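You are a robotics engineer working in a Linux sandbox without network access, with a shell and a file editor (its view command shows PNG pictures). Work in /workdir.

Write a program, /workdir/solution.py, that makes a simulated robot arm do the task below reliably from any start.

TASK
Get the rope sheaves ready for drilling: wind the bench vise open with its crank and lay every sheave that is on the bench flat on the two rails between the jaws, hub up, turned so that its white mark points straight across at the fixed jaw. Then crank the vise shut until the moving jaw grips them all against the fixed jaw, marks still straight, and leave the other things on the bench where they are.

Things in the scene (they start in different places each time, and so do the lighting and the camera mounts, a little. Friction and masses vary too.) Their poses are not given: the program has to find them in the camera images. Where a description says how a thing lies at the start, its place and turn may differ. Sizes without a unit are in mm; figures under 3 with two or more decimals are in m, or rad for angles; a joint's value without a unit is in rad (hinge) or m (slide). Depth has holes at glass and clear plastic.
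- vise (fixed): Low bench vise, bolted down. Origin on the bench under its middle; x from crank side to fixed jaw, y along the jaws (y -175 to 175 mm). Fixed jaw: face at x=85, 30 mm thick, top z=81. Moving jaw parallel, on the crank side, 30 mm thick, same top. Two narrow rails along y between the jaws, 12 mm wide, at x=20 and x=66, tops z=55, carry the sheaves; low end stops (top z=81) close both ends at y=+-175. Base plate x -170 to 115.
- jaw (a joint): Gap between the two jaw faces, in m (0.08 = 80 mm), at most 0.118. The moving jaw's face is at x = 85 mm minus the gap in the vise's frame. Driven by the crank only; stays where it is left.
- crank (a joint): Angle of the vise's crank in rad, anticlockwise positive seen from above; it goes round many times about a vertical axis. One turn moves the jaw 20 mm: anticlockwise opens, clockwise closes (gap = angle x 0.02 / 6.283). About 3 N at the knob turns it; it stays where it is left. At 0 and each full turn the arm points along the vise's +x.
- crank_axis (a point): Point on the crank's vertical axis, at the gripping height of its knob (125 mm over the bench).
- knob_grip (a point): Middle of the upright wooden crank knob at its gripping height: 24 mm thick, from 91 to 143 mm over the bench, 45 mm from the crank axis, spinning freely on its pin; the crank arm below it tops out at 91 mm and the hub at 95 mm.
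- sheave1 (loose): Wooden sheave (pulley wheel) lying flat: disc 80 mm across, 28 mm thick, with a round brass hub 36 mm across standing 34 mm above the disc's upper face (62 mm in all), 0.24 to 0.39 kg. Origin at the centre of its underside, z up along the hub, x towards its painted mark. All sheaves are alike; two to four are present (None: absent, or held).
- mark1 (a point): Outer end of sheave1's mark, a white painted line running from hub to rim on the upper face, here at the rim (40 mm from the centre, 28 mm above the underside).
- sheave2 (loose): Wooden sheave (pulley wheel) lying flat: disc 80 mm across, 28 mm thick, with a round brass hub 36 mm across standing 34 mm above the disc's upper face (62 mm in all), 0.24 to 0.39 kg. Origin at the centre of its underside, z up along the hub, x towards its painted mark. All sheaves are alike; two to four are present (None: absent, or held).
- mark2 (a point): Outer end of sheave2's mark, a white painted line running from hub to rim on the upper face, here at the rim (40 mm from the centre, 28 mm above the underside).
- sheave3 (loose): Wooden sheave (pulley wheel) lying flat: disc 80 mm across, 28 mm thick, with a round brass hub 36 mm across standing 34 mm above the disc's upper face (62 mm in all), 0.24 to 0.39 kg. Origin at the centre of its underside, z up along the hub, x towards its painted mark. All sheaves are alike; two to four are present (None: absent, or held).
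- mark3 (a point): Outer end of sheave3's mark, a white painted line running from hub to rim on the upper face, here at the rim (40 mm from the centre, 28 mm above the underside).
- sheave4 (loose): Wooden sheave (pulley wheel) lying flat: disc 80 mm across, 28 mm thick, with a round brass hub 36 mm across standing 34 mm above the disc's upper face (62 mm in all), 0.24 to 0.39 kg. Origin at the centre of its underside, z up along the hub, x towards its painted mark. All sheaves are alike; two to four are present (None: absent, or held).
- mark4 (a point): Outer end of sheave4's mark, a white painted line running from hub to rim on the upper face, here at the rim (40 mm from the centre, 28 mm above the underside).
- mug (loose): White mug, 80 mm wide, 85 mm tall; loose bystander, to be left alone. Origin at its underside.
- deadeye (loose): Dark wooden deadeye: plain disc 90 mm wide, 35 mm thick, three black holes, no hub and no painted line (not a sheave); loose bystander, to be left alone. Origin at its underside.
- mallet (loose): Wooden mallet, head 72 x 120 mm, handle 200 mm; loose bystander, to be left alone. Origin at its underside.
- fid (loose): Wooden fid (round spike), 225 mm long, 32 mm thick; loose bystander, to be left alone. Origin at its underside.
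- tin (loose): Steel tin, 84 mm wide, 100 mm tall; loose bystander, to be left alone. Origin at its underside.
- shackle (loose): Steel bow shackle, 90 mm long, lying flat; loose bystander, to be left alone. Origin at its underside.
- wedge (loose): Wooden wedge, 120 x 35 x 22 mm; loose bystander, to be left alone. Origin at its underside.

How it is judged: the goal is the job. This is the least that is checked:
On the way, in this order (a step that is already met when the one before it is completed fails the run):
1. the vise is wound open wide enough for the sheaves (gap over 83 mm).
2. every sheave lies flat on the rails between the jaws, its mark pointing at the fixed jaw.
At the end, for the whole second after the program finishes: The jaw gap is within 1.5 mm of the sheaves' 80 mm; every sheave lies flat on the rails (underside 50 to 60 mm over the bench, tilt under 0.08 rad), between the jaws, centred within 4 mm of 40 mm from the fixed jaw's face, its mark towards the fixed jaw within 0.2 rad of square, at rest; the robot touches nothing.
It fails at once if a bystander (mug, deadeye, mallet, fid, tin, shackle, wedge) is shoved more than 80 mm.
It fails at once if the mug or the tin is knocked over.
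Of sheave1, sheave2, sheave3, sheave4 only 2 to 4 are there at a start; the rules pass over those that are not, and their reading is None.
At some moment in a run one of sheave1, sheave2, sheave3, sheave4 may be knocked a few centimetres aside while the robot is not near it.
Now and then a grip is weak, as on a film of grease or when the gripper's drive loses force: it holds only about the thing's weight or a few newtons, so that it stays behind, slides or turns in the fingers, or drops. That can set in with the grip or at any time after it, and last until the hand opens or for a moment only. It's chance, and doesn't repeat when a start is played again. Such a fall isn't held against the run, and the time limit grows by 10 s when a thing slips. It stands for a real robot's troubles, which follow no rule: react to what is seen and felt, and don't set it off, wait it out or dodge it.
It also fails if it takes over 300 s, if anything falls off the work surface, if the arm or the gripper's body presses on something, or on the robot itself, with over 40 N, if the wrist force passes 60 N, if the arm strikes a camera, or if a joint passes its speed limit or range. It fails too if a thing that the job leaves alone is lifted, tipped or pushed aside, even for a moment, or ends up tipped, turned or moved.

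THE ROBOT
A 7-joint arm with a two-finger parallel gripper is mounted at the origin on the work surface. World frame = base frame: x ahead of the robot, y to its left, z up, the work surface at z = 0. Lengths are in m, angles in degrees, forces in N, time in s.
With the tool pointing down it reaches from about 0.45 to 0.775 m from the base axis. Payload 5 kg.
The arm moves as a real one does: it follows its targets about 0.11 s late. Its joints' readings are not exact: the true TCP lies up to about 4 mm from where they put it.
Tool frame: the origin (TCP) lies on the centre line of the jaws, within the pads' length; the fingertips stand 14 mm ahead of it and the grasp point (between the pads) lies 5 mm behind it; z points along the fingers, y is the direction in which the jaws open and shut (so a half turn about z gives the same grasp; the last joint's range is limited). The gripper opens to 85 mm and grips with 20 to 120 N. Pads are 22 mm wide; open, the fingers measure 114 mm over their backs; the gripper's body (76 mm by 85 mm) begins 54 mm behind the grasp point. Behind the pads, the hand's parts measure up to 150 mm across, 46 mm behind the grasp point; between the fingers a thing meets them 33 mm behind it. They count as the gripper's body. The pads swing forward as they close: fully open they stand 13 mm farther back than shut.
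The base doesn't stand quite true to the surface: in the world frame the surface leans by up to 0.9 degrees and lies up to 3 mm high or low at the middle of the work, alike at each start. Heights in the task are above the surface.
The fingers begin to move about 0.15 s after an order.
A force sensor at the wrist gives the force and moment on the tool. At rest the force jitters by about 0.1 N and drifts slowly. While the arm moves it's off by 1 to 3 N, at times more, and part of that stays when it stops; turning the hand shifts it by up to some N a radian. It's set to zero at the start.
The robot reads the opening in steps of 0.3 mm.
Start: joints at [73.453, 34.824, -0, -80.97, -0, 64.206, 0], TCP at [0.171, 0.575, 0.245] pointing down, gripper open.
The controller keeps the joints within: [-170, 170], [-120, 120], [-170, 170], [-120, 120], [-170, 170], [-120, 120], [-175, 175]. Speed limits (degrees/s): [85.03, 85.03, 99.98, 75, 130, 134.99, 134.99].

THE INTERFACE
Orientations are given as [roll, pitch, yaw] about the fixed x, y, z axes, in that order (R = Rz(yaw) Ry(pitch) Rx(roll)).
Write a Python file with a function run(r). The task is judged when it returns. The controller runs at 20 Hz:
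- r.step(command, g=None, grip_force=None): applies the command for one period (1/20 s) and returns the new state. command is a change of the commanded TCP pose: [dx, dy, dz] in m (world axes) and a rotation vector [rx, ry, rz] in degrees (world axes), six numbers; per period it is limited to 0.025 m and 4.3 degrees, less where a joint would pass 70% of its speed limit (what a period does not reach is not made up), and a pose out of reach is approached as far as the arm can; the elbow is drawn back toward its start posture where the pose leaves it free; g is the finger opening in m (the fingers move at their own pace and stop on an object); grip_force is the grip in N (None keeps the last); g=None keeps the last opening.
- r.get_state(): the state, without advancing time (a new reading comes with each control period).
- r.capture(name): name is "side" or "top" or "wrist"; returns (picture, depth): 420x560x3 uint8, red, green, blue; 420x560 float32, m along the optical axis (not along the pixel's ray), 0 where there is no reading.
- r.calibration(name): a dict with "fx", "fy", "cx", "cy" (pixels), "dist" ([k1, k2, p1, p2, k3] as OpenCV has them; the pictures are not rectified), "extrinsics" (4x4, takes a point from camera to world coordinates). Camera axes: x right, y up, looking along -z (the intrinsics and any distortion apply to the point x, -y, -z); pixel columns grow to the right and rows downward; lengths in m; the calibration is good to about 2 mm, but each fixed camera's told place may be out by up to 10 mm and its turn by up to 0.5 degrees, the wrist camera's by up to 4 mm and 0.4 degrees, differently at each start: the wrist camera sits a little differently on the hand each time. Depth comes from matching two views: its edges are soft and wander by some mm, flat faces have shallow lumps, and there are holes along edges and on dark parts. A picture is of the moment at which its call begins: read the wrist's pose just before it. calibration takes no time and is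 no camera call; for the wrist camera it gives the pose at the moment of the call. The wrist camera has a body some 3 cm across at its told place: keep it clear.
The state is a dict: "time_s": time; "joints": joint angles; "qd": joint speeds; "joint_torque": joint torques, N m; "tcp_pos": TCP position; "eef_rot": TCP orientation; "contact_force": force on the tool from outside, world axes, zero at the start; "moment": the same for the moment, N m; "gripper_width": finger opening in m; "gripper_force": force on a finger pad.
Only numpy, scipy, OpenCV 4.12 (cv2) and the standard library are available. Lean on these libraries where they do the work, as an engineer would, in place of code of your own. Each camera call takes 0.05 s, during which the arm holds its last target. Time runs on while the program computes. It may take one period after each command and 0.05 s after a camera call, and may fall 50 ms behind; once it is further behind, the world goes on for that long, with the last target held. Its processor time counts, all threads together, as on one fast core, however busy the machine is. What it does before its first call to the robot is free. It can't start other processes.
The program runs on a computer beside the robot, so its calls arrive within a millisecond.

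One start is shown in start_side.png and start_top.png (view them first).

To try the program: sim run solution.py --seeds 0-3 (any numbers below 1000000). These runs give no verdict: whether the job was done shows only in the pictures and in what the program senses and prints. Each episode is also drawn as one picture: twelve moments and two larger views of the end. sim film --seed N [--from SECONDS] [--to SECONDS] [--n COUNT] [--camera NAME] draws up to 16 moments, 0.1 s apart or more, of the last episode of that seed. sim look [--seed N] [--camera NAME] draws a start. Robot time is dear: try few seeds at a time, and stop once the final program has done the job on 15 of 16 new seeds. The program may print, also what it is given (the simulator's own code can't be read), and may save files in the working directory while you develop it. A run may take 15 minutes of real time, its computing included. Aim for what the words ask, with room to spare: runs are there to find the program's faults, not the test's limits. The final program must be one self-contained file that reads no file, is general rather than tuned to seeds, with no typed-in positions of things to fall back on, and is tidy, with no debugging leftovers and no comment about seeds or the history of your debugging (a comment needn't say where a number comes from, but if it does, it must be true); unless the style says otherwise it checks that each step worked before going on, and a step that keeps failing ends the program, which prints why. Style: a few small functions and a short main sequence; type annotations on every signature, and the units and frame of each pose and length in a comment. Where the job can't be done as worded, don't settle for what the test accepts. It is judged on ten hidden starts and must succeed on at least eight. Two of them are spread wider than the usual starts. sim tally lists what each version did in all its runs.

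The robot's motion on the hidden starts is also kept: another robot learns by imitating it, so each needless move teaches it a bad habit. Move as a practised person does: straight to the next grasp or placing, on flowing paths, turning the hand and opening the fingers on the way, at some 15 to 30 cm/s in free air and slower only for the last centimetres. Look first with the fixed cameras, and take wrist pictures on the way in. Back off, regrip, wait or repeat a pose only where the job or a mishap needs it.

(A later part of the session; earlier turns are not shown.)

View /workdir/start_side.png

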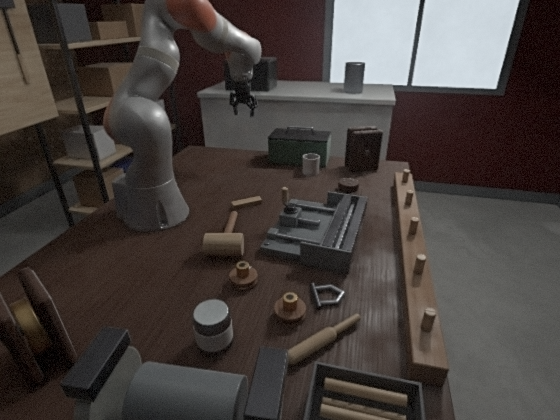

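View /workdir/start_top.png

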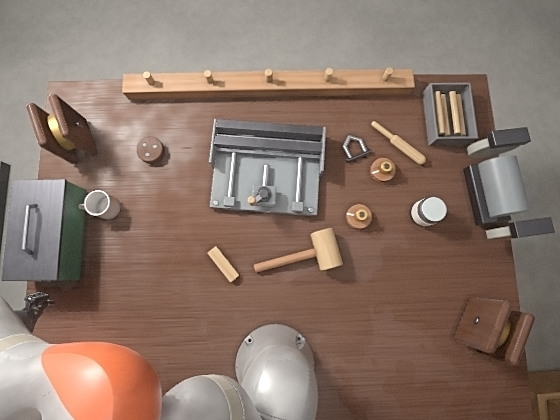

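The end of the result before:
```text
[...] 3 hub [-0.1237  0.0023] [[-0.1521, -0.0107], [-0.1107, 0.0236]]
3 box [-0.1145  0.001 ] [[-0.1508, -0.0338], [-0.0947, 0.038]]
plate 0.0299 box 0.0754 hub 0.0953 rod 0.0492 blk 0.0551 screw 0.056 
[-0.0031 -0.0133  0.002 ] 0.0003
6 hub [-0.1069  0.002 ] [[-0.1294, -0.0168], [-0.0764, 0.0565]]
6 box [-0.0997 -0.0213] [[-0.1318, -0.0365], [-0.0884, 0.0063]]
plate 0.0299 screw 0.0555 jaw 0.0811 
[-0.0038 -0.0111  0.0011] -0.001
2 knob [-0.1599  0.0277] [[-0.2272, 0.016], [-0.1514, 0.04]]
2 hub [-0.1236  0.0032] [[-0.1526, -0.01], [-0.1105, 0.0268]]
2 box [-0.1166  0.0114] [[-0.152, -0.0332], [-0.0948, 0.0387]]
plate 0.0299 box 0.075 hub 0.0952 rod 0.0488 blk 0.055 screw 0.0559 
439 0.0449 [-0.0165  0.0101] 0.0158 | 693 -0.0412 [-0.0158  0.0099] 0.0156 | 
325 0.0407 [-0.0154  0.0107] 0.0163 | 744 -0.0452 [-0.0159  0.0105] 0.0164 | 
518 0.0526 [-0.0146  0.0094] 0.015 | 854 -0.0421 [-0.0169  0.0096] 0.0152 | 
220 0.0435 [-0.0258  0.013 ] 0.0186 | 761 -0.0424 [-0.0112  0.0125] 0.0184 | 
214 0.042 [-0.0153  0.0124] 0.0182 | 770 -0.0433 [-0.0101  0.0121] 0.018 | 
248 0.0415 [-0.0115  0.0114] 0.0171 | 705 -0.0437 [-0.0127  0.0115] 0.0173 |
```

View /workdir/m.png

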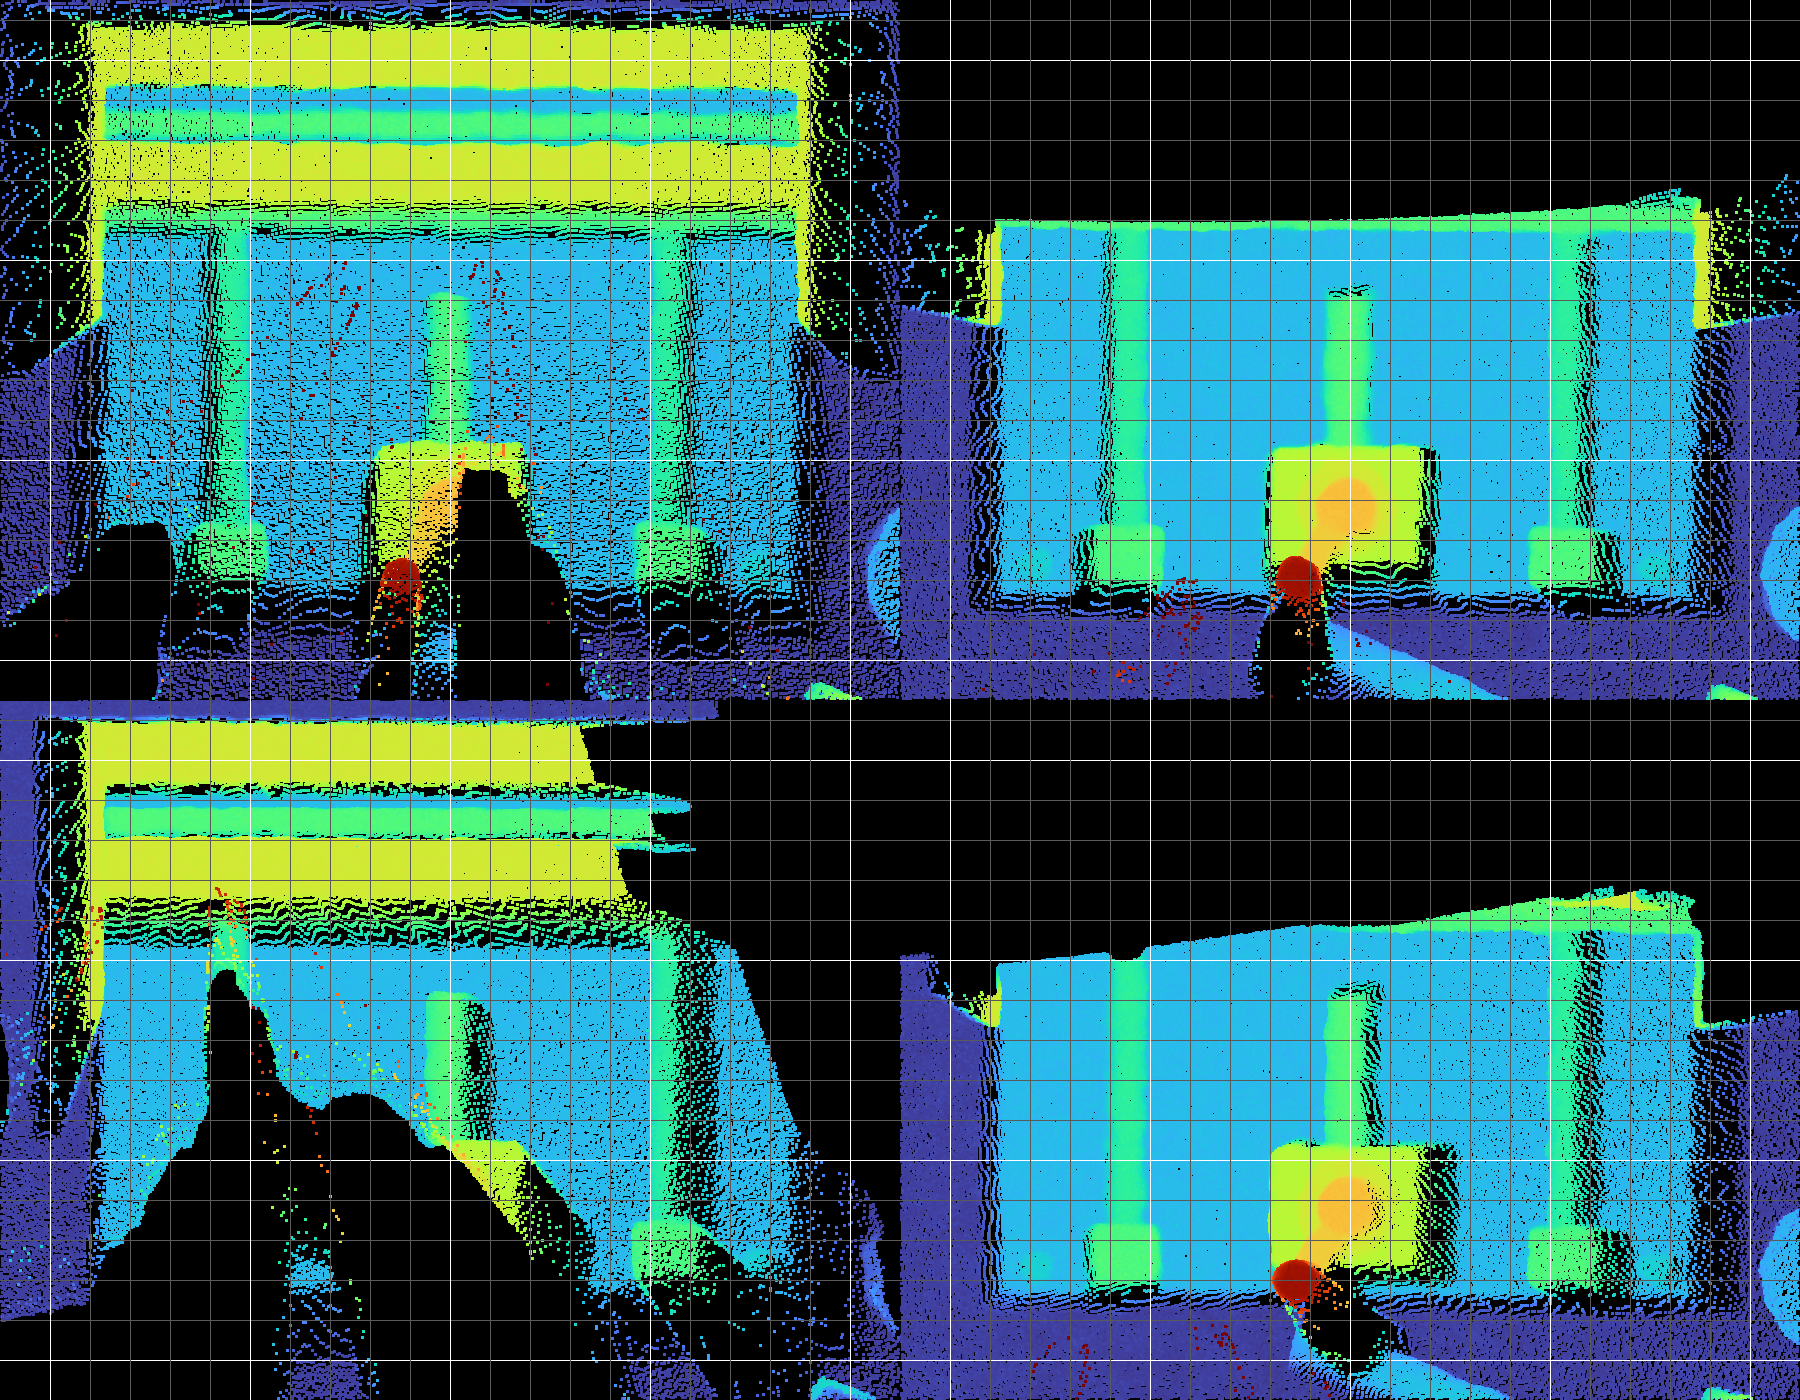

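```bash
cd /workdir; cat > solution.py <<'E'
"""Wind the vise open, lay the sheaves in it with their marks to the fixed jaw, wind it shut.

Units: m, rad, s, N. Positions are in the bench frame unless a comment says otherwise: the
robot's base frame, levelled so that the bench top is z = 0.
A pose is [x, y, z, lean about x, lean about y, yaw]. The hand's pose is that of the TCP (no lean:
pointing down); a sheave's is the centre of its disc's upper face, with the yaw of its mark.
"""
from dataclasses import dataclass
from typing import Any, Callable, Optional

import cv2
import numpy as np
from scipy import ndimage
from scipy.optimize import least_squares, linear_sum_assignment
from scipy.spatial.distance import cdist
from scipy.spatial.transform import Rotation

Array = np.ndarray

# Sheave, m.
DISC_R, DISC_H, HUB_R, HUB_H = 0.040, 0.028, 0.018, 0.034
# Vise, m in its own frame; a block is (x from, x to, y from, y to).
FACE_X, JAW_THICK, HALF_LENGTH, AXIS_X, CRANK_R, KNOB_R = 0.085, 0.030, 0.175, -0.125, 0.045, 0.012
PLATE_Z, RAIL_Z, GEARBOX_Z, JAW_Z, KNOB_TOP_Z = 0.030, 0.055, 0.075, 0.081, 0.143
PLATE = [(-0.170, 0.115, -0.175, 0.175)]
GEARBOX = [(-0.155, -0.095, -0.036, 0.036)]
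JAW_AND_STOPS = [(0.085, 0.115, -0.183, 0.183),
                 (-0.035, 0.115, 0.175, 0.183), (-0.035, 0.115, -0.183, -0.175)]
LEAD = 0.020 / (2 * np.pi)                # m of gap per rad of crank
GAP_OPEN, GAP_SHUT = 0.091, 2 * DISC_R    # m
SLOT_X = FACE_X - DISC_R - 0.004          # m, vise frame: a sheave is laid just off the fixed jaw
# Hand.
TIP, HUB_GRIP, KNOB_GRIP_Z = 0.014, 0.020, 0.121   # m: TCP over the fingertips, disc, bench
OPENING = 0.058                                    # m between the pads when let go
HUB_FORCE, KNOB_FORCE = 40.0, 50.0                 # N of grip
# Room for fingers, knuckles, body and camera: (underside over the TCP, block), m, hand pose frame.
HAND = [(-0.014, (-0.014, 0.014, -0.045, 0.045)), (0.025, (-0.020, 0.020, -0.072, 0.072)),
        (0.059, (-0.040, 0.040, -0.044, 0.044)), (0.105, (0.060, 0.100, -0.045, 0.0))]
HEADROOM = 0.025                                   # m kept over things on the way
# Motion.
DT, FAST, SLOW, ACCEL = 0.05, 0.28, 0.09, 0.7      # s, m/s, m/s, m/s^2
POSE_SCALE = np.array([1, 1, 1, 0.3, 0.3, 0.1])    # m of travel that a unit of each entry counts as
JOINT_RATES = np.radians([52, 52, 46, 82, 82])     # rad/s: joints 1, 2, 4, 7 and the hand's yaw
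REACH = (0.38, 0.82)                               # m from the base axis: where things are sought
BUMP, CLAMP = 25.0, 14.0                           # N at the wrist: a collision; the vise is tight
TRIES = 4


class Stuck(Exception):
    """A step keeps failing; the message says why."""


@dataclass
class View:
    rgb: Array
    points: Array   # m, for each pixel; NaN without depth
    solid: Array    # m, a thinned list of the points, without those smeared across depth edges
    eye: Array      # m, the camera's place
    noise: float    # m, how far a flat face's points stray


@dataclass
class Sheave:
    pose: Array
    mark_seen: bool
    seated: bool = False


@dataclass
class Scene:
    vise: Array     # pose
    gap: float      # m
    sheaves: list[Sheave]
    clutter: Array  # m, points on everything that stays put


# ---------------------------------------------------------------- geometry

def wrap(angle: Any) -> Any:
    return (angle + np.pi) % (2 * np.pi) - np.pi


def turn_of(pose: Array) -> Rotation:
    return Rotation.from_rotvec([pose[3], pose[4], 0]) * Rotation.from_rotvec([0, 0, pose[5]])


def to_local(pose: Array, points: Array) -> Array:
    """Bench points in the frame of a pose."""
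    return (points - pose[:3]) @ turn_of(pose).as_matrix()


def shifted(pose: Array, x: float = 0.0, y: float = 0.0, z: float = 0.0) -> Array:
    """The pose moved along its own axes, m."""
    return np.r_[pose[:3] + turn_of(pose).apply([x, y, z]), pose[3:]]


def at_height(pose: Array, z: float) -> Array:
    """The upright pose z m above the bench, over the given one."""
    return np.array([pose[0], pose[1], z, 0, 0, pose[5]])


def radius(points: Array, centre: Any = (0, 0)) -> Array:
    """Distance in x and y, m."""
    return np.hypot(points[..., 0] - centre[0], points[..., 1] - centre[1])


def block_distance(points: Array, blocks: list[tuple]) -> Array:
    """Distance in x and y to the nearest block, m; negative inside."""
    x0, x1, y0, y1 = np.array(blocks).T[..., None]
    dx = np.maximum(x0 - points[:, 0], points[:, 0] - x1)
    dy = np.maximum(y0 - points[:, 1], points[:, 1] - y1)
    return np.where((dx > 0) & (dy > 0), np.hypot(dx, dy), np.maximum(dx, dy)).min(axis=0)


def fit_plane(points: Array, noise: float) -> Array:
    """[a, b, c] of the plane z = ax + by + c on which most of the points lie."""
    rows = np.c_[points[:, :2], np.ones(len(points))]
    plane = np.array([0, 0, np.median(points[:, 2])])
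    for scale in noise * np.array([4, 3, 2, 1, 1, 1]):
        weight = 1 / (1 + ((rows @ plane - points[:, 2]) / scale) ** 2)
        plane = np.linalg.lstsq(rows * weight[:, None], points[:, 2] * weight, rcond=None)[0]
    return plane


def joint_angles(pose: Array) -> Array:
    """Joints 1, 2, 4, 7 and the yaw of an upright hand, rad; close enough to pace the motion."""
    upper, fore = 0.42, 0.40                          # m, the arm's links
    out, up = radius(pose), pose[2] - 0.075           # m, from shoulder to wrist
    elbow = np.arccos(np.clip((out**2 + up**2 - upper**2 - fore**2) / (2 * upper * fore), -1, 1))
    base = np.arctan2(pose[1], pose[0])
    return np.array([base, np.arctan2(out, up) - elbow / 2, elbow, base - pose[5], pose[5]])


# ---------------------------------------------------------------- robot

class Robot:
    """The arm and its cameras, in the bench frame."""

    def __init__(self, r: Any) -> None:
        self.r, self.rays = r, {}
        self.axes, self.origin = Rotation.identity(), np.zeros(3)   # bench frame in the world
        points = np.vstack([self.look(name).solid[::8] for name in ("top", "side", "wrist")])
        a, b, c = fit_plane(points[(abs(points[:, 2]) < 0.025) & (radius(points) < REACH[1])], 0.008)
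        self.axes, self.origin = Rotation.from_rotvec([b, -a, 0]), np.array([0, 0, c])
        self.state = r.get_state()
        self.pose = np.r_[self.tcp(), -b, a, np.radians(self.state["eef_rot"][2])]   # as commanded
        self.velocity = np.zeros(6)

    def tcp(self) -> Array:
        return self.axes.apply(self.state["tcp_pos"] - self.origin, inverse=True)

    def force(self) -> Array:
        return self.axes.apply(self.state["contact_force"], inverse=True)

    def holds(self, thing_radius: float) -> bool:
        return abs(self.state["gripper_width"] - 2 * thing_radius) < 0.005

    def actual_pose(self) -> Array:
        """Where the hand is now, which is behind the commanded pose while it moves."""
        self.state = self.r.get_state()
        lag = wrap(np.radians(self.state["eef_rot"][2]) - self.pose[5])
        return np.r_[self.tcp(), self.pose[3:5], self.pose[5] + lag]

    def look(self, name: str) -> View:
        cal = self.r.calibration(name)
        rgb, depth = self.r.capture(name)
        if name not in self.rays:
            lens = np.array([[cal["fx"], 0, cal["cx"]], [0, cal["fy"], cal["cy"]], [0, 0, 1]])
            pixels = np.indices(depth.shape, np.float32)[::-1].reshape(2, -1).T
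            flat = cv2.undistortPoints(pixels[:, None].copy(), lens, np.array(cal["dist"]))[:, 0]
            rays = np.c_[flat[:, 0], -flat[:, 1], -np.ones(len(flat))]
            self.rays[name] = rays.astype(np.float32).reshape(*depth.shape, 3)
        depth = np.where(depth > 0, depth, cv2.dilate(depth, np.ones((5, 5))))
        smooth = cv2.morphologyEx(depth, cv2.MORPH_GRADIENT, np.ones((3, 3))) < 0.03 * depth
        depth[depth == 0] = np.nan
        mount = np.array(cal["extrinsics"])[:3]
        mount[:, 3] -= self.origin
        mount = self.axes.as_matrix().T @ mount
        points = cv2.transform(self.rays[name] * depth[..., None], mount)
        thin, noise = (2, 0.003) if name == "wrist" else (1, 0.008)
        return View(rgb, points, points[::thin, ::thin][smooth[::thin, ::thin]], mount[:, 3], noise)

    def send(self, pose: Array, opening: Optional[float] = None, grip: Optional[float] = None) -> None:
        """Command a hand pose for one period."""
        turn = (turn_of(pose) * turn_of(self.pose).inv()).as_rotvec(degrees=True)
        change = self.axes.apply([pose[:3] - self.pose[:3], turn]).ravel()
        self.state = self.r.step(change, opening, grip)
        self.velocity, self.pose = (pose - self.pose) / DT, pose

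    def glide(self, goal: Array, speed: float = FAST, blend: float = 1e-4,
              stop: Callable[[], bool] = lambda: False) -> bool:
        """Head for a pose; within `blend` m of it the next move takes over without a halt.

        False if it was cut short by `stop` or by a collision.
        """
        limit = max(BUMP, np.linalg.norm(self.force()) + 5)
        while (distance := np.linalg.norm((goal - self.pose) * POSE_SCALE)) > blend:
            braking = np.sqrt(2 * ACCEL * distance + (ACCEL * DT / 2) ** 2) - ACCEL * DT / 2
            want = (goal - self.pose) / distance * min(speed, braking, distance / DT)
            rates = abs(joint_angles(self.pose + want * DT) - joint_angles(self.pose)) / DT
            change = want / max(1, *(rates / JOINT_RATES)) - self.velocity
            change /= max(1, np.linalg.norm(change * POSE_SCALE) / (1.4 * ACCEL * DT))
            self.send(self.pose + (self.velocity + change) * DT)
            if np.linalg.norm(self.force()) > limit:
                self.send(np.r_[self.tcp(), self.pose[3:]])
                self.velocity[:] = 0
                return False
            if stop():
                return False
        return True

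    def grip(self, thing_radius: float, force: float) -> bool:
        """Close the fingers; True if they hold something of that radius."""
        for _ in range(30):
            before = self.state["gripper_width"]
            self.send(self.pose, 0.0, force)
            if before < OPENING - 0.004 and before - self.state["gripper_width"] < 0.0004:
                break
        return self.holds(thing_radius)

    def release(self) -> None:
        for _ in range(30):
            self.send(self.pose, OPENING)
            if self.state["gripper_width"] > OPENING - 0.012:
                break


# ---------------------------------------------------------------- seeing

def plan_view(view: View, cell: float) -> tuple[Array, Array, Array]:
    """A grid over the bench: the summed heights, the count and the middle [x, y, 0] of each cell."""
    shape = (round(1 / cell), round(2 / cell))   # x from 0 to 1 m, y from -1 to 1 m
    x, y, z = view.solid.T
    keep = (x > 0) & (x < 0.99) & (abs(y) < 0.99) & (z > -0.02) & (z < 0.16)
    index = (x[keep] / cell).astype(int) * shape[1] + ((y[keep] + 1) / cell).astype(int)
    total, count = (np.bincount(index, weights, np.prod(shape)).reshape(shape).astype(np.float32)
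                    for weights in (z[keep], None))
    i, j = (np.indices(shape) + 0.5) * cell
    return total, count, np.dstack([i, j - 1, np.zeros(shape)])


def outline(points: Array, eye: Array, z: float, noise: float) -> Array:
    """Edge points of the level faces at height z in a picture of points; all in one frame, m."""
    height, cut = points[..., 2], z - noise
    beside_drop = cv2.dilate((height < cut).astype(np.uint8), np.ones((3, 3))) > 0
    rays = points[beside_drop & (abs(height - z) < noise)] - eye
    return eye + rays * ((cut - eye[2]) / rays[:, 2:])


def fit_vise(view: View, vise: Array, gap: float) -> tuple[Array, float]:
    """Refine the vise's pose and gap on whichever edges of jaws, stops and gearbox are in view."""
    def faces(width: float) -> list[tuple[float, list[tuple]]]:
        moving = (FACE_X - width - JAW_THICK, FACE_X - width, -0.183, 0.183)
        return [(JAW_Z, JAW_AND_STOPS + [moving]), (GEARBOX_Z, GEARBOX)]

    def misfit(change: Array) -> list[Array]:
        dx, dy, yaw, wider = change
        return [block_distance((edge[:, :2] - [dx, dy]) @ [[1, -yaw], [yaw, 1]], blocks) + view.noise / 4
                for edge, (_, blocks) in zip(edges, faces(gap + wider))]

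    tops = to_local(vise, view.solid[abs(view.solid[:, 2] - JAW_Z) < 0.02][::3])
    rise = np.concatenate([tops[block_distance(tops, blocks) < -0.004, 2] - z for z, blocks in faces(gap)])
    if len(rise) < 30:
        return vise, gap
    vise = shifted(vise, z=np.median(rise))
    seen = [to_local(vise, outline(view.points, view.eye, vise[2] + z, view.noise)) for z, _ in faces(gap)]
    change = np.zeros(4)
    for gate in (0.02, 1.5 * view.noise):
        edges = [edge[::1 + len(edge) // 600] for edge in seen]
        edges = [edge[abs(error) < gate] for edge, error in zip(edges, misfit(change))]
        change = least_squares(lambda c: np.concatenate(misfit(c) + [c * [0.3, 0.3, 0.5, 1]]), change,
                               loss="soft_l1", f_scale=view.noise / 3, x_scale=0.01, ftol=1e-3).x
    return shifted(vise, *change[:2]) + [0, 0, 0, 0, 0, change[2]], gap + change[3]


def find_vise(view: View) -> tuple[Array, float]:
    """The vise's pose and gap, from its shape in a view of the whole bench."""
    cell, half = 0.008, 28   # m; cells from the pattern's middle to its border
    total, count, middles = plan_view(view, cell)
    heights = total / np.maximum(count, 1)
    grid = (middles[:2 * half + 1, :2 * half + 1] - middles[half, half]).reshape(-1, 3)
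    pattern = np.max([z * (block_distance(grid, blocks) < 0) for z, blocks in
                      ((PLATE_Z, PLATE), (GEARBOX_Z, GEARBOX), (JAW_Z, JAW_AND_STOPS))], axis=0)
    pattern = pattern.astype(np.float32).reshape(2 * half + 1, -1)
    matches = []
    for degrees in range(-90, 91, 3):
        turned = cv2.warpAffine(pattern, cv2.getRotationMatrix2D((half, half), degrees, 1), pattern.shape)
        _, score, _, (j, i) = cv2.minMaxLoc(cv2.matchTemplate(heights, turned, cv2.TM_CCOEFF_NORMED))
        matches.append((score, *middles[i + half, j + half], 0, 0, np.radians(degrees)))
    score, vise = max(matches)[0], np.array(max(matches)[1:])
    x, y, _ = to_local(vise, view.solid[abs(view.solid[:, 2] - JAW_Z) < 0.012]).T
    jaw = x[(x > -0.07) & (x < FACE_X - 0.005) & (abs(y) < 0.15)]
    if score < 0.5 or len(jaw) < 50:
        raise Stuck("the vise is not to be seen")
    return fit_vise(view, vise, FACE_X - JAW_THICK / 2 - np.median(jaw))


def find_knob(view: View, scene: Scene) -> Optional[Array]:
    """The hand pose that grips the knob, if in view; the crank's angle also sharpens scene.gap."""
    axis = shifted(scene.vise, x=AXIS_X)
    points = to_local(axis, view.solid[abs(view.solid[:, 2] - axis[2] - KNOB_TOP_Z + 0.01) < 0.018])
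    points = points[abs(radius(points) - CRANK_R) < 2 * KNOB_R]
    if len(points) < 5:
        return None
    x, y, _ = np.median(points[points[:, 2] > np.percentile(points[:, 2], 90) - 2 * view.noise], axis=0)
    scene.gap += LEAD * wrap(np.arctan2(y, x) - scene.gap / LEAD)
    return shifted(axis, x, y, KNOB_GRIP_Z)


def read_mark(points: Array, rgb: Array, noise: float) -> Optional[float]:
    """Direction of the white line, rad, from a sheave's pixels with their points in its frame."""
    face = (abs(radius(points) - 0.030) < 0.008) & (abs(points[..., 2]) < 2 * noise)
    angle, blue = np.arctan2(points[face][:, 1], points[face][:, 0]), rgb[face][:, 2].astype(float)
    white = np.maximum(blue - np.median(blue) - 0.25 * (255 - np.median(blue)), 0)
    votes, borders = np.histogram(angle, 72, (-np.pi, np.pi), weights=white)
    peak = borders[np.argmax(ndimage.gaussian_filter1d(votes, 1, mode="wrap"))] + np.pi / 72
    line = white * (abs(wrap(angle - peak)) < 0.25)
    if np.count_nonzero(line) < max(2, 0.008 * len(line)) or line.sum() < 0.5 * white.sum():
        return None
    return peak + np.average(wrap(angle - peak), weights=line)


def fit_sheave(view: View, guess: Array) -> Optional[Sheave]:
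    """The sheave whose hub stands near the point `guess`, if there is one with its hub up."""
    near = view.solid[abs(view.solid[:, 0] - guess[0]) < DISC_R] - guess[:3]
    ring = near[(abs(radius(near) - 0.030) < 0.006) & (abs(near[:, 2]) < 0.025)]
    if len(ring) < 60:
        return None
    a, b, c = fit_plane(ring, view.noise)
    pose = np.r_[guess[:3] + [0, 0, c], np.arctan([b, -a]), 0]
    coarse = view.points[::4, ::4]
    j, i, w, h = 4 * np.array(cv2.boundingRect(
        ((radius(coarse, pose) < 0.06) & (abs(coarse[..., 2] - pose[2]) < 0.045)).astype(np.uint8)))
    crop, rgb = view.points[i:i + h, j:j + w], view.rgb[i:i + h, j:j + w]
    points, eye, centre = to_local(pose, crop), to_local(pose, view.eye), np.zeros(2)
    circles = [(outline(points, eye, z, view.noise), r - view.noise / 4) for z, r in ((0, DISC_R), (HUB_H, HUB_R))]
    for gate in (0.018, 1.5 * view.noise):
        arcs = [(edge[abs(radius(edge, centre) - r) < gate], r) for edge, r in circles]
        if sum(len(edge) for edge, _ in arcs) < 12:
            return None
        centre = least_squares(lambda c: np.concatenate([radius(edge, c) - r for edge, r in arcs]), centre,
                               loss="cauchy", f_scale=gate / 4, x_scale=0.01, ftol=1e-3).x
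    pose, points = shifted(pose, *centre), points - [*centre, 0]
    r, z = radius(points), points[..., 2]
    wood = (abs(z) < view.noise) & (rgb[..., 0] > 1.15 * rgb[..., 2])
    zones = [(abs(z - HUB_H) < 1.5 * view.noise)[r < 0.012], wood[abs(r - 0.030) < 0.005],
             ~wood[abs(r - 0.050) < 0.005]]   # the hub's top, the disc, and no more disc beyond the rim
    if len(zones[0]) < 8 or any(zone.sum() < share * len(zone) for zone, share in zip(zones, (0.5, 0.35, 0.6))):
        return None
    mark = read_mark(points, rgb, view.noise)
    pose[5] = np.arctan2(-eye[1], -eye[0]) if mark is None else mark   # unseen, it is behind the hub
    return Sheave(pose, mark is not None)


def hub_candidates(view: View) -> Array:
    """Points, m, at the foot of whatever stands up like a hub from a disc."""
    cell = 0.005
    total, count, middles = plan_view(view, cell)
    r = np.hypot(*np.mgrid[-7:8, -7:8]) * cell
    kernels = [zone.astype(np.float32) for zone in (r < 0.012, abs(r - 0.030) < 0.006)]
    counts = [cv2.filter2D(count, -1, kernel) for kernel in kernels]
    core, ring = (cv2.filter2D(total, -1, kernel) / np.maximum(n, 1) for kernel, n in zip(kernels, counts))
    step = (core - ring) * (counts[0] > 10) * (counts[1] > 60) * (ring > 0.02)
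    peaks = (step > 0.017) & (step < 0.05) & (step == cv2.dilate(step, np.ones((11, 11))))
    found = np.c_[middles[peaks][:, :2], core[peaks] - HUB_H]
    return found[(radius(found) > REACH[0]) & (radius(found) < REACH[1])]


def find_sheaves(view: View) -> list[Sheave]:
    return [sheave for guess in hub_candidates(view) if (sheave := fit_sheave(view, guess))]


def is_seated(sheave: Sheave, vise: Array, gap: float, noise: float) -> bool:
    """Whether it lies flat on the rails with its mark straight, as far as the view can tell."""
    x, y, z = to_local(vise, sheave.pose[:3])
    between = abs(x - FACE_X + gap / 2) < gap / 2 - DISC_R + noise and abs(y) < HALF_LENGTH
    flat = abs(z - RAIL_Z - DISC_H) < noise and np.hypot(*sheave.pose[3:5]) < 20 * noise
    straight = abs(wrap(sheave.pose[5] - vise[5])) < 40 * noise or not sheave.mark_seen
    return bool(between and flat and straight)


def update_sheaves(view: View, scene: Scene) -> list[int]:
    """Bring the sheaves in view up to date; returns their indices."""
    found = find_sheaves(view)
    if not found:
        return []
    if any(block_distance(to_local(scene.vise, s.pose[None, :3]), PLATE) < 0 for s in found):
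        vise, _ = fit_vise(view, scene.vise, scene.gap)
        for sheave in found:
            sheave.seated = is_seated(sheave, vise, scene.gap, view.noise)
    moves = cdist([s.pose[:2] for s in scene.sheaves], [s.pose[:2] for s in found])
    known, new = linear_sum_assignment(np.sqrt(moves))
    for i, j in zip(known, new):
        scene.sheaves[i] = found[j]
    return list(known)


def survey(robot: Robot) -> Scene:
    """Find everything from above while the arm is still out of the way."""
    views = [robot.look("top") for _ in range(2)]
    view, sheaves = max(((view, find_sheaves(view)) for view in views), key=lambda pair: len(pair[1]))
    if not 2 <= len(sheaves) <= 4:
        raise Stuck(f"{len(sheaves)} sheaves seen, where there should be two to four")
    vise, gap = find_vise(view)
    total, count, cells = plan_view(view, 0.008)
    cells[..., 2] = total / np.maximum(count, 1)
    fixed = (cells[..., 2] > 0.015) & (radius(cells, shifted(vise, x=AXIS_X)) > CRANK_R + 0.03)
    for sheave in sheaves:
        fixed &= radius(cells, sheave.pose) > DISC_R + 0.008
    scene = Scene(vise, gap, sheaves, cells[fixed])
    find_knob(view, scene)
    return scene


# ---------------------------------------------------------------- planning

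def knob_pose(scene: Scene, z: float) -> Array:
    """Where the knob stands for the present gap, z m over the bench."""
    angle = scene.gap / LEAD
    return shifted(scene.vise, AXIS_X + CRANK_R * np.cos(angle), CRANK_R * np.sin(angle), z)


def obstacles(scene: Scene, but: int = -1) -> Array:
    """Points, m, on the clutter, the knob and the hubs of all sheaves but one."""
    hubs = [shifted(s.pose, z=HUB_H)[:3] for i, s in enumerate(scene.sheaves) if i != but]
    return np.vstack([scene.clutter, knob_pose(scene, KNOB_TOP_Z)[:3], *hubs])


def clear_height(points: Array, start: Array, end: Array) -> float:
    """Height, m, at which fingertips or a sheave pass over the points on a straight way."""
    way = end[:2] - start[:2]
    along = np.clip((points[:, :2] - start[:2]) @ way / (way @ way + 1e-9), 0, 1)
    beside = radius(points[:, :2] - along[:, None] * way, start)
    return points[beside < DISC_R + 0.028, 2].max(initial=0) + HEADROOM


def choose_slot(scene: Scene, index: int) -> float:
    """The y, m in the vise frame, for a sheave: far enough in to leave room for those on its side."""
    count = len(scene.sheaves)
    pitch = min(0.11, (2 * HALF_LENGTH + 2 * DISC_R) / (count + 1))
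    slots = list(pitch * (np.arange(count) - (count - 1) / 2))
    ys = [to_local(scene.vise, s.pose[:3])[1] for s in scene.sheaves]
    for y in (y for y, s in zip(ys, scene.sheaves) if s.seated):
        slots.remove(min(slots, key=lambda slot: abs(slot - y)))
    slots.sort(key=lambda slot: abs(slot - ys[index]))
    waiting = sum(y * ys[index] > 0 and not s.seated for y, s in zip(ys, scene.sheaves))
    return slots[waiting - 1 if abs(ys[index]) > HALF_LENGTH else 0]


def choose_grasp(robot: Robot, scene: Scene, index: int) -> Array:
    """Hand pose on the hub: clear of the neighbours, the mark in the camera's view, least turning."""
    grasp = shifted(scene.sheaves[index].pose, z=HUB_GRIP)
    points = obstacles(scene, index)
    points = to_local(np.r_[grasp[:5], 0], points[radius(points, grasp) < 0.13])
    yaws = np.arctan2(grasp[1], grasp[0]) + np.radians(np.arange(-160, 161, 5))
    off_mark = wrap(yaws - grasp[5])
    laid = scene.vise[5] + off_mark
    cost = abs(yaws - robot.pose[5]) + abs(laid - yaws) + 0.5 * abs(off_mark) + 8 * (abs(off_mark) > 0.7)
    cost += 100 * (abs(laid) > 2.5)
    for underside, block in HAND:
        high = points[points[:, 2] > underside - 0.008]
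        turned = np.outer(np.exp(-1j * yaws), high[:, 0] + 1j * high[:, 1])
        room = block_distance(np.c_[turned.real.ravel(), turned.imag.ravel()], [block])
        cost += 1000 * (0.02 - room.reshape(turned.shape).min(axis=1, initial=0.02))
    return np.r_[grasp[:5], yaws[np.argmin(cost)]]


# ---------------------------------------------------------------- acting

def travel(robot: Robot, points: Array, goal: Array, hang: float, blend: float,
           stop: Callable[[], bool] = lambda: False) -> bool:
    """Pass over the points to above a pose, with the lowest part `hang` m below the TCP."""
    z = max(clear_height(points, robot.pose, goal) + hang, goal[2])
    if z > robot.pose[2] + HEADROOM and not robot.glide(at_height(robot.pose, z), FAST, HEADROOM, stop):
        return False
    return robot.glide(at_height(goal, z), FAST, blend, stop)


def reach_and_grip(robot: Robot, grasp: Array, thing_radius: float, force: float) -> bool:
    return (robot.glide(shifted(grasp, z=0.04), FAST, 0.012) and robot.glide(grasp, SLOW)
            and robot.grip(thing_radius, force))


def let_go(robot: Robot) -> None:
    """Open the fingers and draw them up off the hub or knob."""
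    robot.release()
    robot.glide(shifted(robot.pose, z=0.06), FAST, 0.02)


def turn_crank(robot: Robot, scene: Scene, target: float, idle: Array) -> bool:
    """Lead the held knob round to a gap, m; `idle` is the wrist force without contact.

    The circle gives way to sideways force. Closing goes on until the vise is felt to be tight.
    """
    closing = target == GAP_SHUT
    angle, rate = scene.gap / LEAD, 0.0
    end = (target - 0.002 * closing) / LEAD
    sense = np.sign(end - angle)
    centre = robot.pose[:3] - CRANK_R * np.array([np.cos(angle), np.sin(angle), 0])
    while (left := sense * (end - angle)) > 1e-6:
        creep = 0.3 + 3 * max(0, angle - target / LEAD - 0.1) if closing else np.inf
        rate = min(3.3, rate + 6 * DT, np.sqrt(12 * left), left / DT, creep)   # rad/s
        angle += sense * rate * DT
        robot.send(np.r_[centre + CRANK_R * np.array([np.cos(angle), np.sin(angle), 0]), robot.pose[3:]])
        x, y, _ = (robot.tcp() - centre) / CRANK_R
        scene.gap = LEAD * (angle + wrap(np.arctan2(y, x) - angle))
        force, ahead = robot.force() - idle, sense * np.array([-y, x, 0])
        if not robot.holds(KNOB_R) or np.linalg.norm(force) > 1.4 * BUMP:
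            return False
        if -force @ ahead > CLAMP:
            return closing and abs(scene.gap - target) < 0.001
        centre += 0.0003 * DT * (force - (force @ ahead) * ahead)   # yields 0.3 mm/s per N
    return not closing


def wind(robot: Robot, scene: Scene, target: float) -> bool:
    """Crank the vise to a gap, m. False if it is left open because a sheave has been upset."""
    for _ in range(TRIES):
        travel(robot, obstacles(scene), knob_pose(scene, KNOB_TOP_Z + TIP + HEADROOM), TIP, 0.025)
        view = robot.look("wrist")
        scene.vise, _ = fit_vise(view, scene.vise, scene.gap)
        grasp, idle = find_knob(view, scene), robot.force()
        done = (grasp is not None and reach_and_grip(robot, grasp, KNOB_R, KNOB_FORCE)
                and turn_crank(robot, scene, target, idle))
        let_go(robot)
        if done:
            return True
        print(f"cranking broke off at a gap of {scene.gap * 1000:.1f} mm")
    raise Stuck(f"the vise will not wind to {target * 1000:.0f} mm")


def pick(robot: Robot, scene: Scene, index: int) -> bool:
    """Go for a sheave, sighting it again on the way in, and grip its hub."""
    travel(robot, obstacles(scene), shifted(choose_grasp(robot, scene, index), z=0.07), TIP, 0.04)
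    if index not in update_sheaves(robot.look("wrist"), scene):
        return False
    return reach_and_grip(robot, choose_grasp(robot, scene, index), HUB_R, HUB_FORCE)


def place(robot: Robot, scene: Scene, index: int, slot_y: float) -> bool:
    """Carry the held sheave over its slot, line it up by the wrist camera and set it on the rails."""
    def lost() -> bool:
        return not robot.holds(HUB_R)

    off_mark = wrap(robot.pose[5] - scene.sheaves[index].pose[5])
    over = shifted(scene.vise, SLOT_X, slot_y) + [0, 0, 0, 0, 0, off_mark]
    if not travel(robot, obstacles(scene, index), over, HUB_GRIP + DISC_H, 0.01, lost):
        return False
    hand, view = robot.actual_pose(), robot.look("wrist")
    scene.vise, gap = fit_vise(view, scene.vise, scene.gap)
    held = fit_sheave(view, shifted(hand, z=-HUB_GRIP)) or Sheave(shifted(hand, z=-HUB_GRIP), False)
    if held.mark_seen:
        off_mark = wrap(hand[5] - held.pose[5])
    seat = shifted(scene.vise, SLOT_X, slot_y, RAIL_Z + DISC_H) + [0, 0, 0, 0, 0, off_mark]
    goal = shifted(seat, *-to_local(hand, held.pose[:3]))
    if not (robot.glide(shifted(goal, z=JAW_Z - RAIL_Z + 0.006), FAST, 0.004, lost)
            and robot.glide(goal, SLOW, stop=lost)):
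        return False
    return True


def load(robot: Robot, scene: Scene) -> None:
    """Lay every sheave that is not yet seated, the nearest first, and look at the result."""
    tries = [0] * len(scene.sheaves)
    while waiting := [i for i, sheave in enumerate(scene.sheaves) if not sheave.seated]:
        index = min(waiting, key=lambda i: radius(scene.sheaves[i].pose, robot.pose))
        tries[index] += 1
        if tries[index] > TRIES:
            raise Stuck("a sheave cannot be found hub up, gripped or seated")
        slot_y = choose_slot(scene, index)
        if pick(robot, scene, index):
            if not place(robot, scene, index, slot_y):
                print("a sheave slipped or met something on its way")
            scene.sheaves[index].pose[:2] = robot.pose[:2]
        let_go(robot)
        if index not in update_sheaves(robot.look("wrist"), scene):
            update_sheaves(robot.look("top"), scene)


def inspect(robot: Robot, scene: Scene) -> bool:
    """Withdraw upwards from the crank until the wrist camera sees the whole row, and check it."""
    robot.glide(shifted(scene.vise, x=-0.05, z=0.25))
    seen = update_sheaves(robot.look("wrist"), scene)
    return len(seen) == len(scene.sheaves) and all(s.seated and s.mark_seen for s in scene.sheaves)


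def run(r: Any) -> None:
    robot = Robot(r)
    try:
        scene = survey(robot)
        robot.send(robot.pose, OPENING)
        for _ in range(TRIES):
            wind(robot, scene, GAP_OPEN)
            load(robot, scene)
            wind(robot, scene, GAP_SHUT)
            if inspect(robot, scene):
                print(f"done: {len(scene.sheaves)} sheaves clamped, gap {scene.gap * 1000:.1f} mm")
                return
        raise Stuck("the sheaves do not stay seated when the vise shuts")
    except Stuck as why:
        print(f"stopped: {why}")
E
cat > off.py <<'E'
import pickle,glob,time,numpy as np,cv2
cv2.setNumThreads(1)
import solution as S
np.set_printoptions(precision=4,suppress=True,linewidth=200)
class Fake:
    def __init__(s,o): s.o=o
    def get_state(s): return s.o['s']
    def calibration(s,n): return s.o[n][0]
    def capture(s,n): return s.o[n][1],s.o[n][2].copy()
def T(f,*a):
    t=time.process_time();v=f(*a);print('   [%s %.0f ms]'%(f.__name__,1e3*(time.process_time()-t)));return v
if __name__=='__main__':
  for k,f in enumerate(sorted(glob.glob('d/p_*'))):
    F=Fake(pickle.load(open(f,'rb')));R=T(S.Robot,F);sc=T(S.survey,R)
    print(R.axes.as_rotvec(),R.origin,sc.vise,sc.gap,S.find_vise(R.look('top'))[1])
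    for s in sc.sheaves: print(s)
    if k==1:
        log,pics=pickle.load(open('d/survey.pkl','rb'))
        for p in pics[1:]:
            F.o['wrist']=p[1:];v=T(R.look,'wrist');sc.vise,g=T(S.fit_vise,v,sc.vise,sc.gap);print('  W',sc.vise,g,S.find_knob(v,sc),sc.gap)
            for s in T(S.find_sheaves,v): print('     ',s)
E
OMP_NUM_THREADS=1 OPENBLAS_NUM_THREADS=1 python3 off.py
```

```text
   [Robot 161 ms]
   [survey 366 ms]
[-0.0109  0.0056  0.    ] [0.     0.     0.0013] [ 0.593   0.0096  0.0014  0.      0.     -0.1252] 0.03820091086707292 0.03923177595668434
Sheave(pose=array([ 0.3649,  0.3817,  0.0302,  0.1394,  0.0285, -0.1749]), mark_seen=True, seated=False)
Sheave(pose=array([ 0.5515, -0.2451,  0.0281,  0.0794, -0.0126,  2.3714]), mark_seen=True, seated=False)
Sheave(pose=array([ 0.6083,  0.3127,  0.0301,  0.0305, -0.203 ,  1.2436]), mark_seen=True, seated=False)
   [Robot 92 ms]
   [survey 215 ms]
[-0.0074  0.0027  0.    ] [ 0.      0.     -0.0018] [ 0.6364 -0.0306 -0.0031  0.      0.      0.1029] 0.028452692638405528 0.027172660309501166
Sheave(pose=array([0.3927, 0.3636, 0.0259, 0.0734, 0.0039, 1.2972]), mark_seen=True, seated=False)
Sheave(pose=array([ 0.431 , -0.4439,  0.0241, -0.0348,  0.0252,  1.9993]), mark_seen=True, seated=False)
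Sheave(pose=array([ 0.4776,  0.2536,  0.0271,  0.1589, -0.2141, -2.8107]), mark_seen=True, seated=False)
Sheave(pose=array([ 0.5069, -0.298 ,  0.0255, -0.0918, -0.0766,  2.5563]), mark_seen=True, seated=False)
   [look 4 ms]
   [fit_vise 9 ms]
  W [ 0.6413 -0.0464  0.003   0.      0.      0.0985] 0.0257264694240093 [ 0.4785 -0.0344  0.124   0.      0.      0.0985] 0.027888035644441214
   [find_sheaves 50 ms]
      Sheave(pose=array([ 0.4002,  0.3516,  0.0288, -0.0022,  0.0046,  1.9195]), mark_seen=False, seated=False)
      Sheave(pose=array([ 0.4854,  0.2405,  0.0292,  0.0001,  0.0054, -2.7981]), mark_seen=True, seated=False)
   [look 4 ms]
   [fit_vise 7 ms]
  W [ 0.6352 -0.0355  0.0077  0.      0.      0.098 ] 0.027888035644441214 [ 0.4796 -0.0372  0.1287  0.      0.      0.098 ] 0.02864946967542313
   [find_sheaves 63 ms]
      Sheave(pose=array([ 0.4853,  0.2415,  0.0294,  0.0089,  0.0072, -2.7795]), mark_seen=True, seated=False)
   [look 4 ms]
   [fit_vise 7 ms]
  W [ 0.6338 -0.031   0.0091  0.      0.      0.098 ] 0.02864946967542313 [ 0.4814 -0.0389  0.1301  0.      0.      0.098 ] 0.029202563443925283
   [find_sheaves 76 ms]
      Sheave(pose=array([ 0.486 ,  0.2412,  0.0296,  0.0007,  0.0056, -2.7972]), mark_seen=True, seated=False)
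      Sheave(pose=array([ 0.5127, -0.3102,  0.0319, -0.0137, -0.0027,  2.5999]), mark_seen=True, seated=False)
   [look 4 ms]
   [fit_vise 7 ms]
  W [ 0.6336 -0.0341  0.0094  0.      0.      0.097 ] 0.029202563443925283 [ 0.4817 -0.0388  0.1304  0.      0.      0.097 ] 0.028855113901771614
   [find_sheaves 59 ms]
   [look 4 ms]
   [fit_vise 9 ms]
  W [ 0.6427 -0.0456  0.0032  0.      0.      0.1093] 0.02828914761218289 [ 0.4836 -0.0405  0.1242  0.      0.      0.1093] 0.028085093230371356
   [find_sheaves 75 ms]
      Sheave(pose=array([ 0.4018,  0.3526,  0.0295, -0.0051,  0.006 ,  2.2391]), mark_seen=False, seated=False)
      Sheave(pose=array([ 0.4344, -0.4606,  0.0338, -0.0087,  0.0079,  1.9048]), mark_seen=True, seated=False)
      Sheave(pose=array([ 0.4854,  0.2402,  0.0293, -0.0061,  0.0085, -2.7891]), mark_seen=True, seated=False)
      Sheave(pose=array([ 0.5125, -0.3127,  0.0328, -0.0104,  0.0108,  2.5481]), mark_seen=True, seated=False)
   [look 4 ms]
   [fit_vise 10 ms]
  W [ 0.6444 -0.0472  0.0033  0.      0.      0.1096] 0.027909490142341266 None 0.028085093230371356
   [find_sheaves 55 ms]
   [look 4 ms]
   [fit_vise 10 ms]
  W [ 0.6435 -0.0483  0.0028  0.      0.      0.1097] 0.028752106666707376 None 0.028085093230371356
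Traceback (most recent call last):
  File "/workdir/off.py", line 21, in <module>
    for s in T(S.find_sheaves,v): print('     ',s)
             ~^^^^^^^^^^^^^^^^^^
  File "/workdir/off.py", line 11, in T
    t=time.process_time();v=f(*a);print('   [%s %.0f ms]'%(f.__name__,1e3*(time.process_time()-t)));return v
                            ~^^^^
  File "/workdir/solution.py", line 370, in find_sheaves
    return [sheave for guess in hub_candidates(view) if (sheave := fit_sheave(view, guess))]
                                                                   ~~~~~~~~~~^^^^^^^^^^^^^
  File "/workdir/solution.py", line 336, in fit_sheave
    circles = [(outline(points, eye, z, view.noise), r - view.noise / 4) for z, r in ((0, DISC_R), (HUB_H, HUB_R))]
                ~~~~~~~^^^^^^^^^^^^^^^^^^^^^^^^^^^^
  File "/workdir/solution.py", line 245, in outline
    beside_drop = cv2.dilate((height < cut).astype(np.uint8), np.ones((3, 3))) > 0
                  ~~~~~~~~~~^^^^^^^^^^^^^^^^^^^^^^^^^^^^^^^^^^^^^^^^^^^^^^^^^^
cv2.error: OpenCV(4.12.0) /io/opencv/modules/imgproc/src/morph.dispatch.cpp:1037: error: (-215:Assertion failed) !src.empty() in function 'dilate'
```

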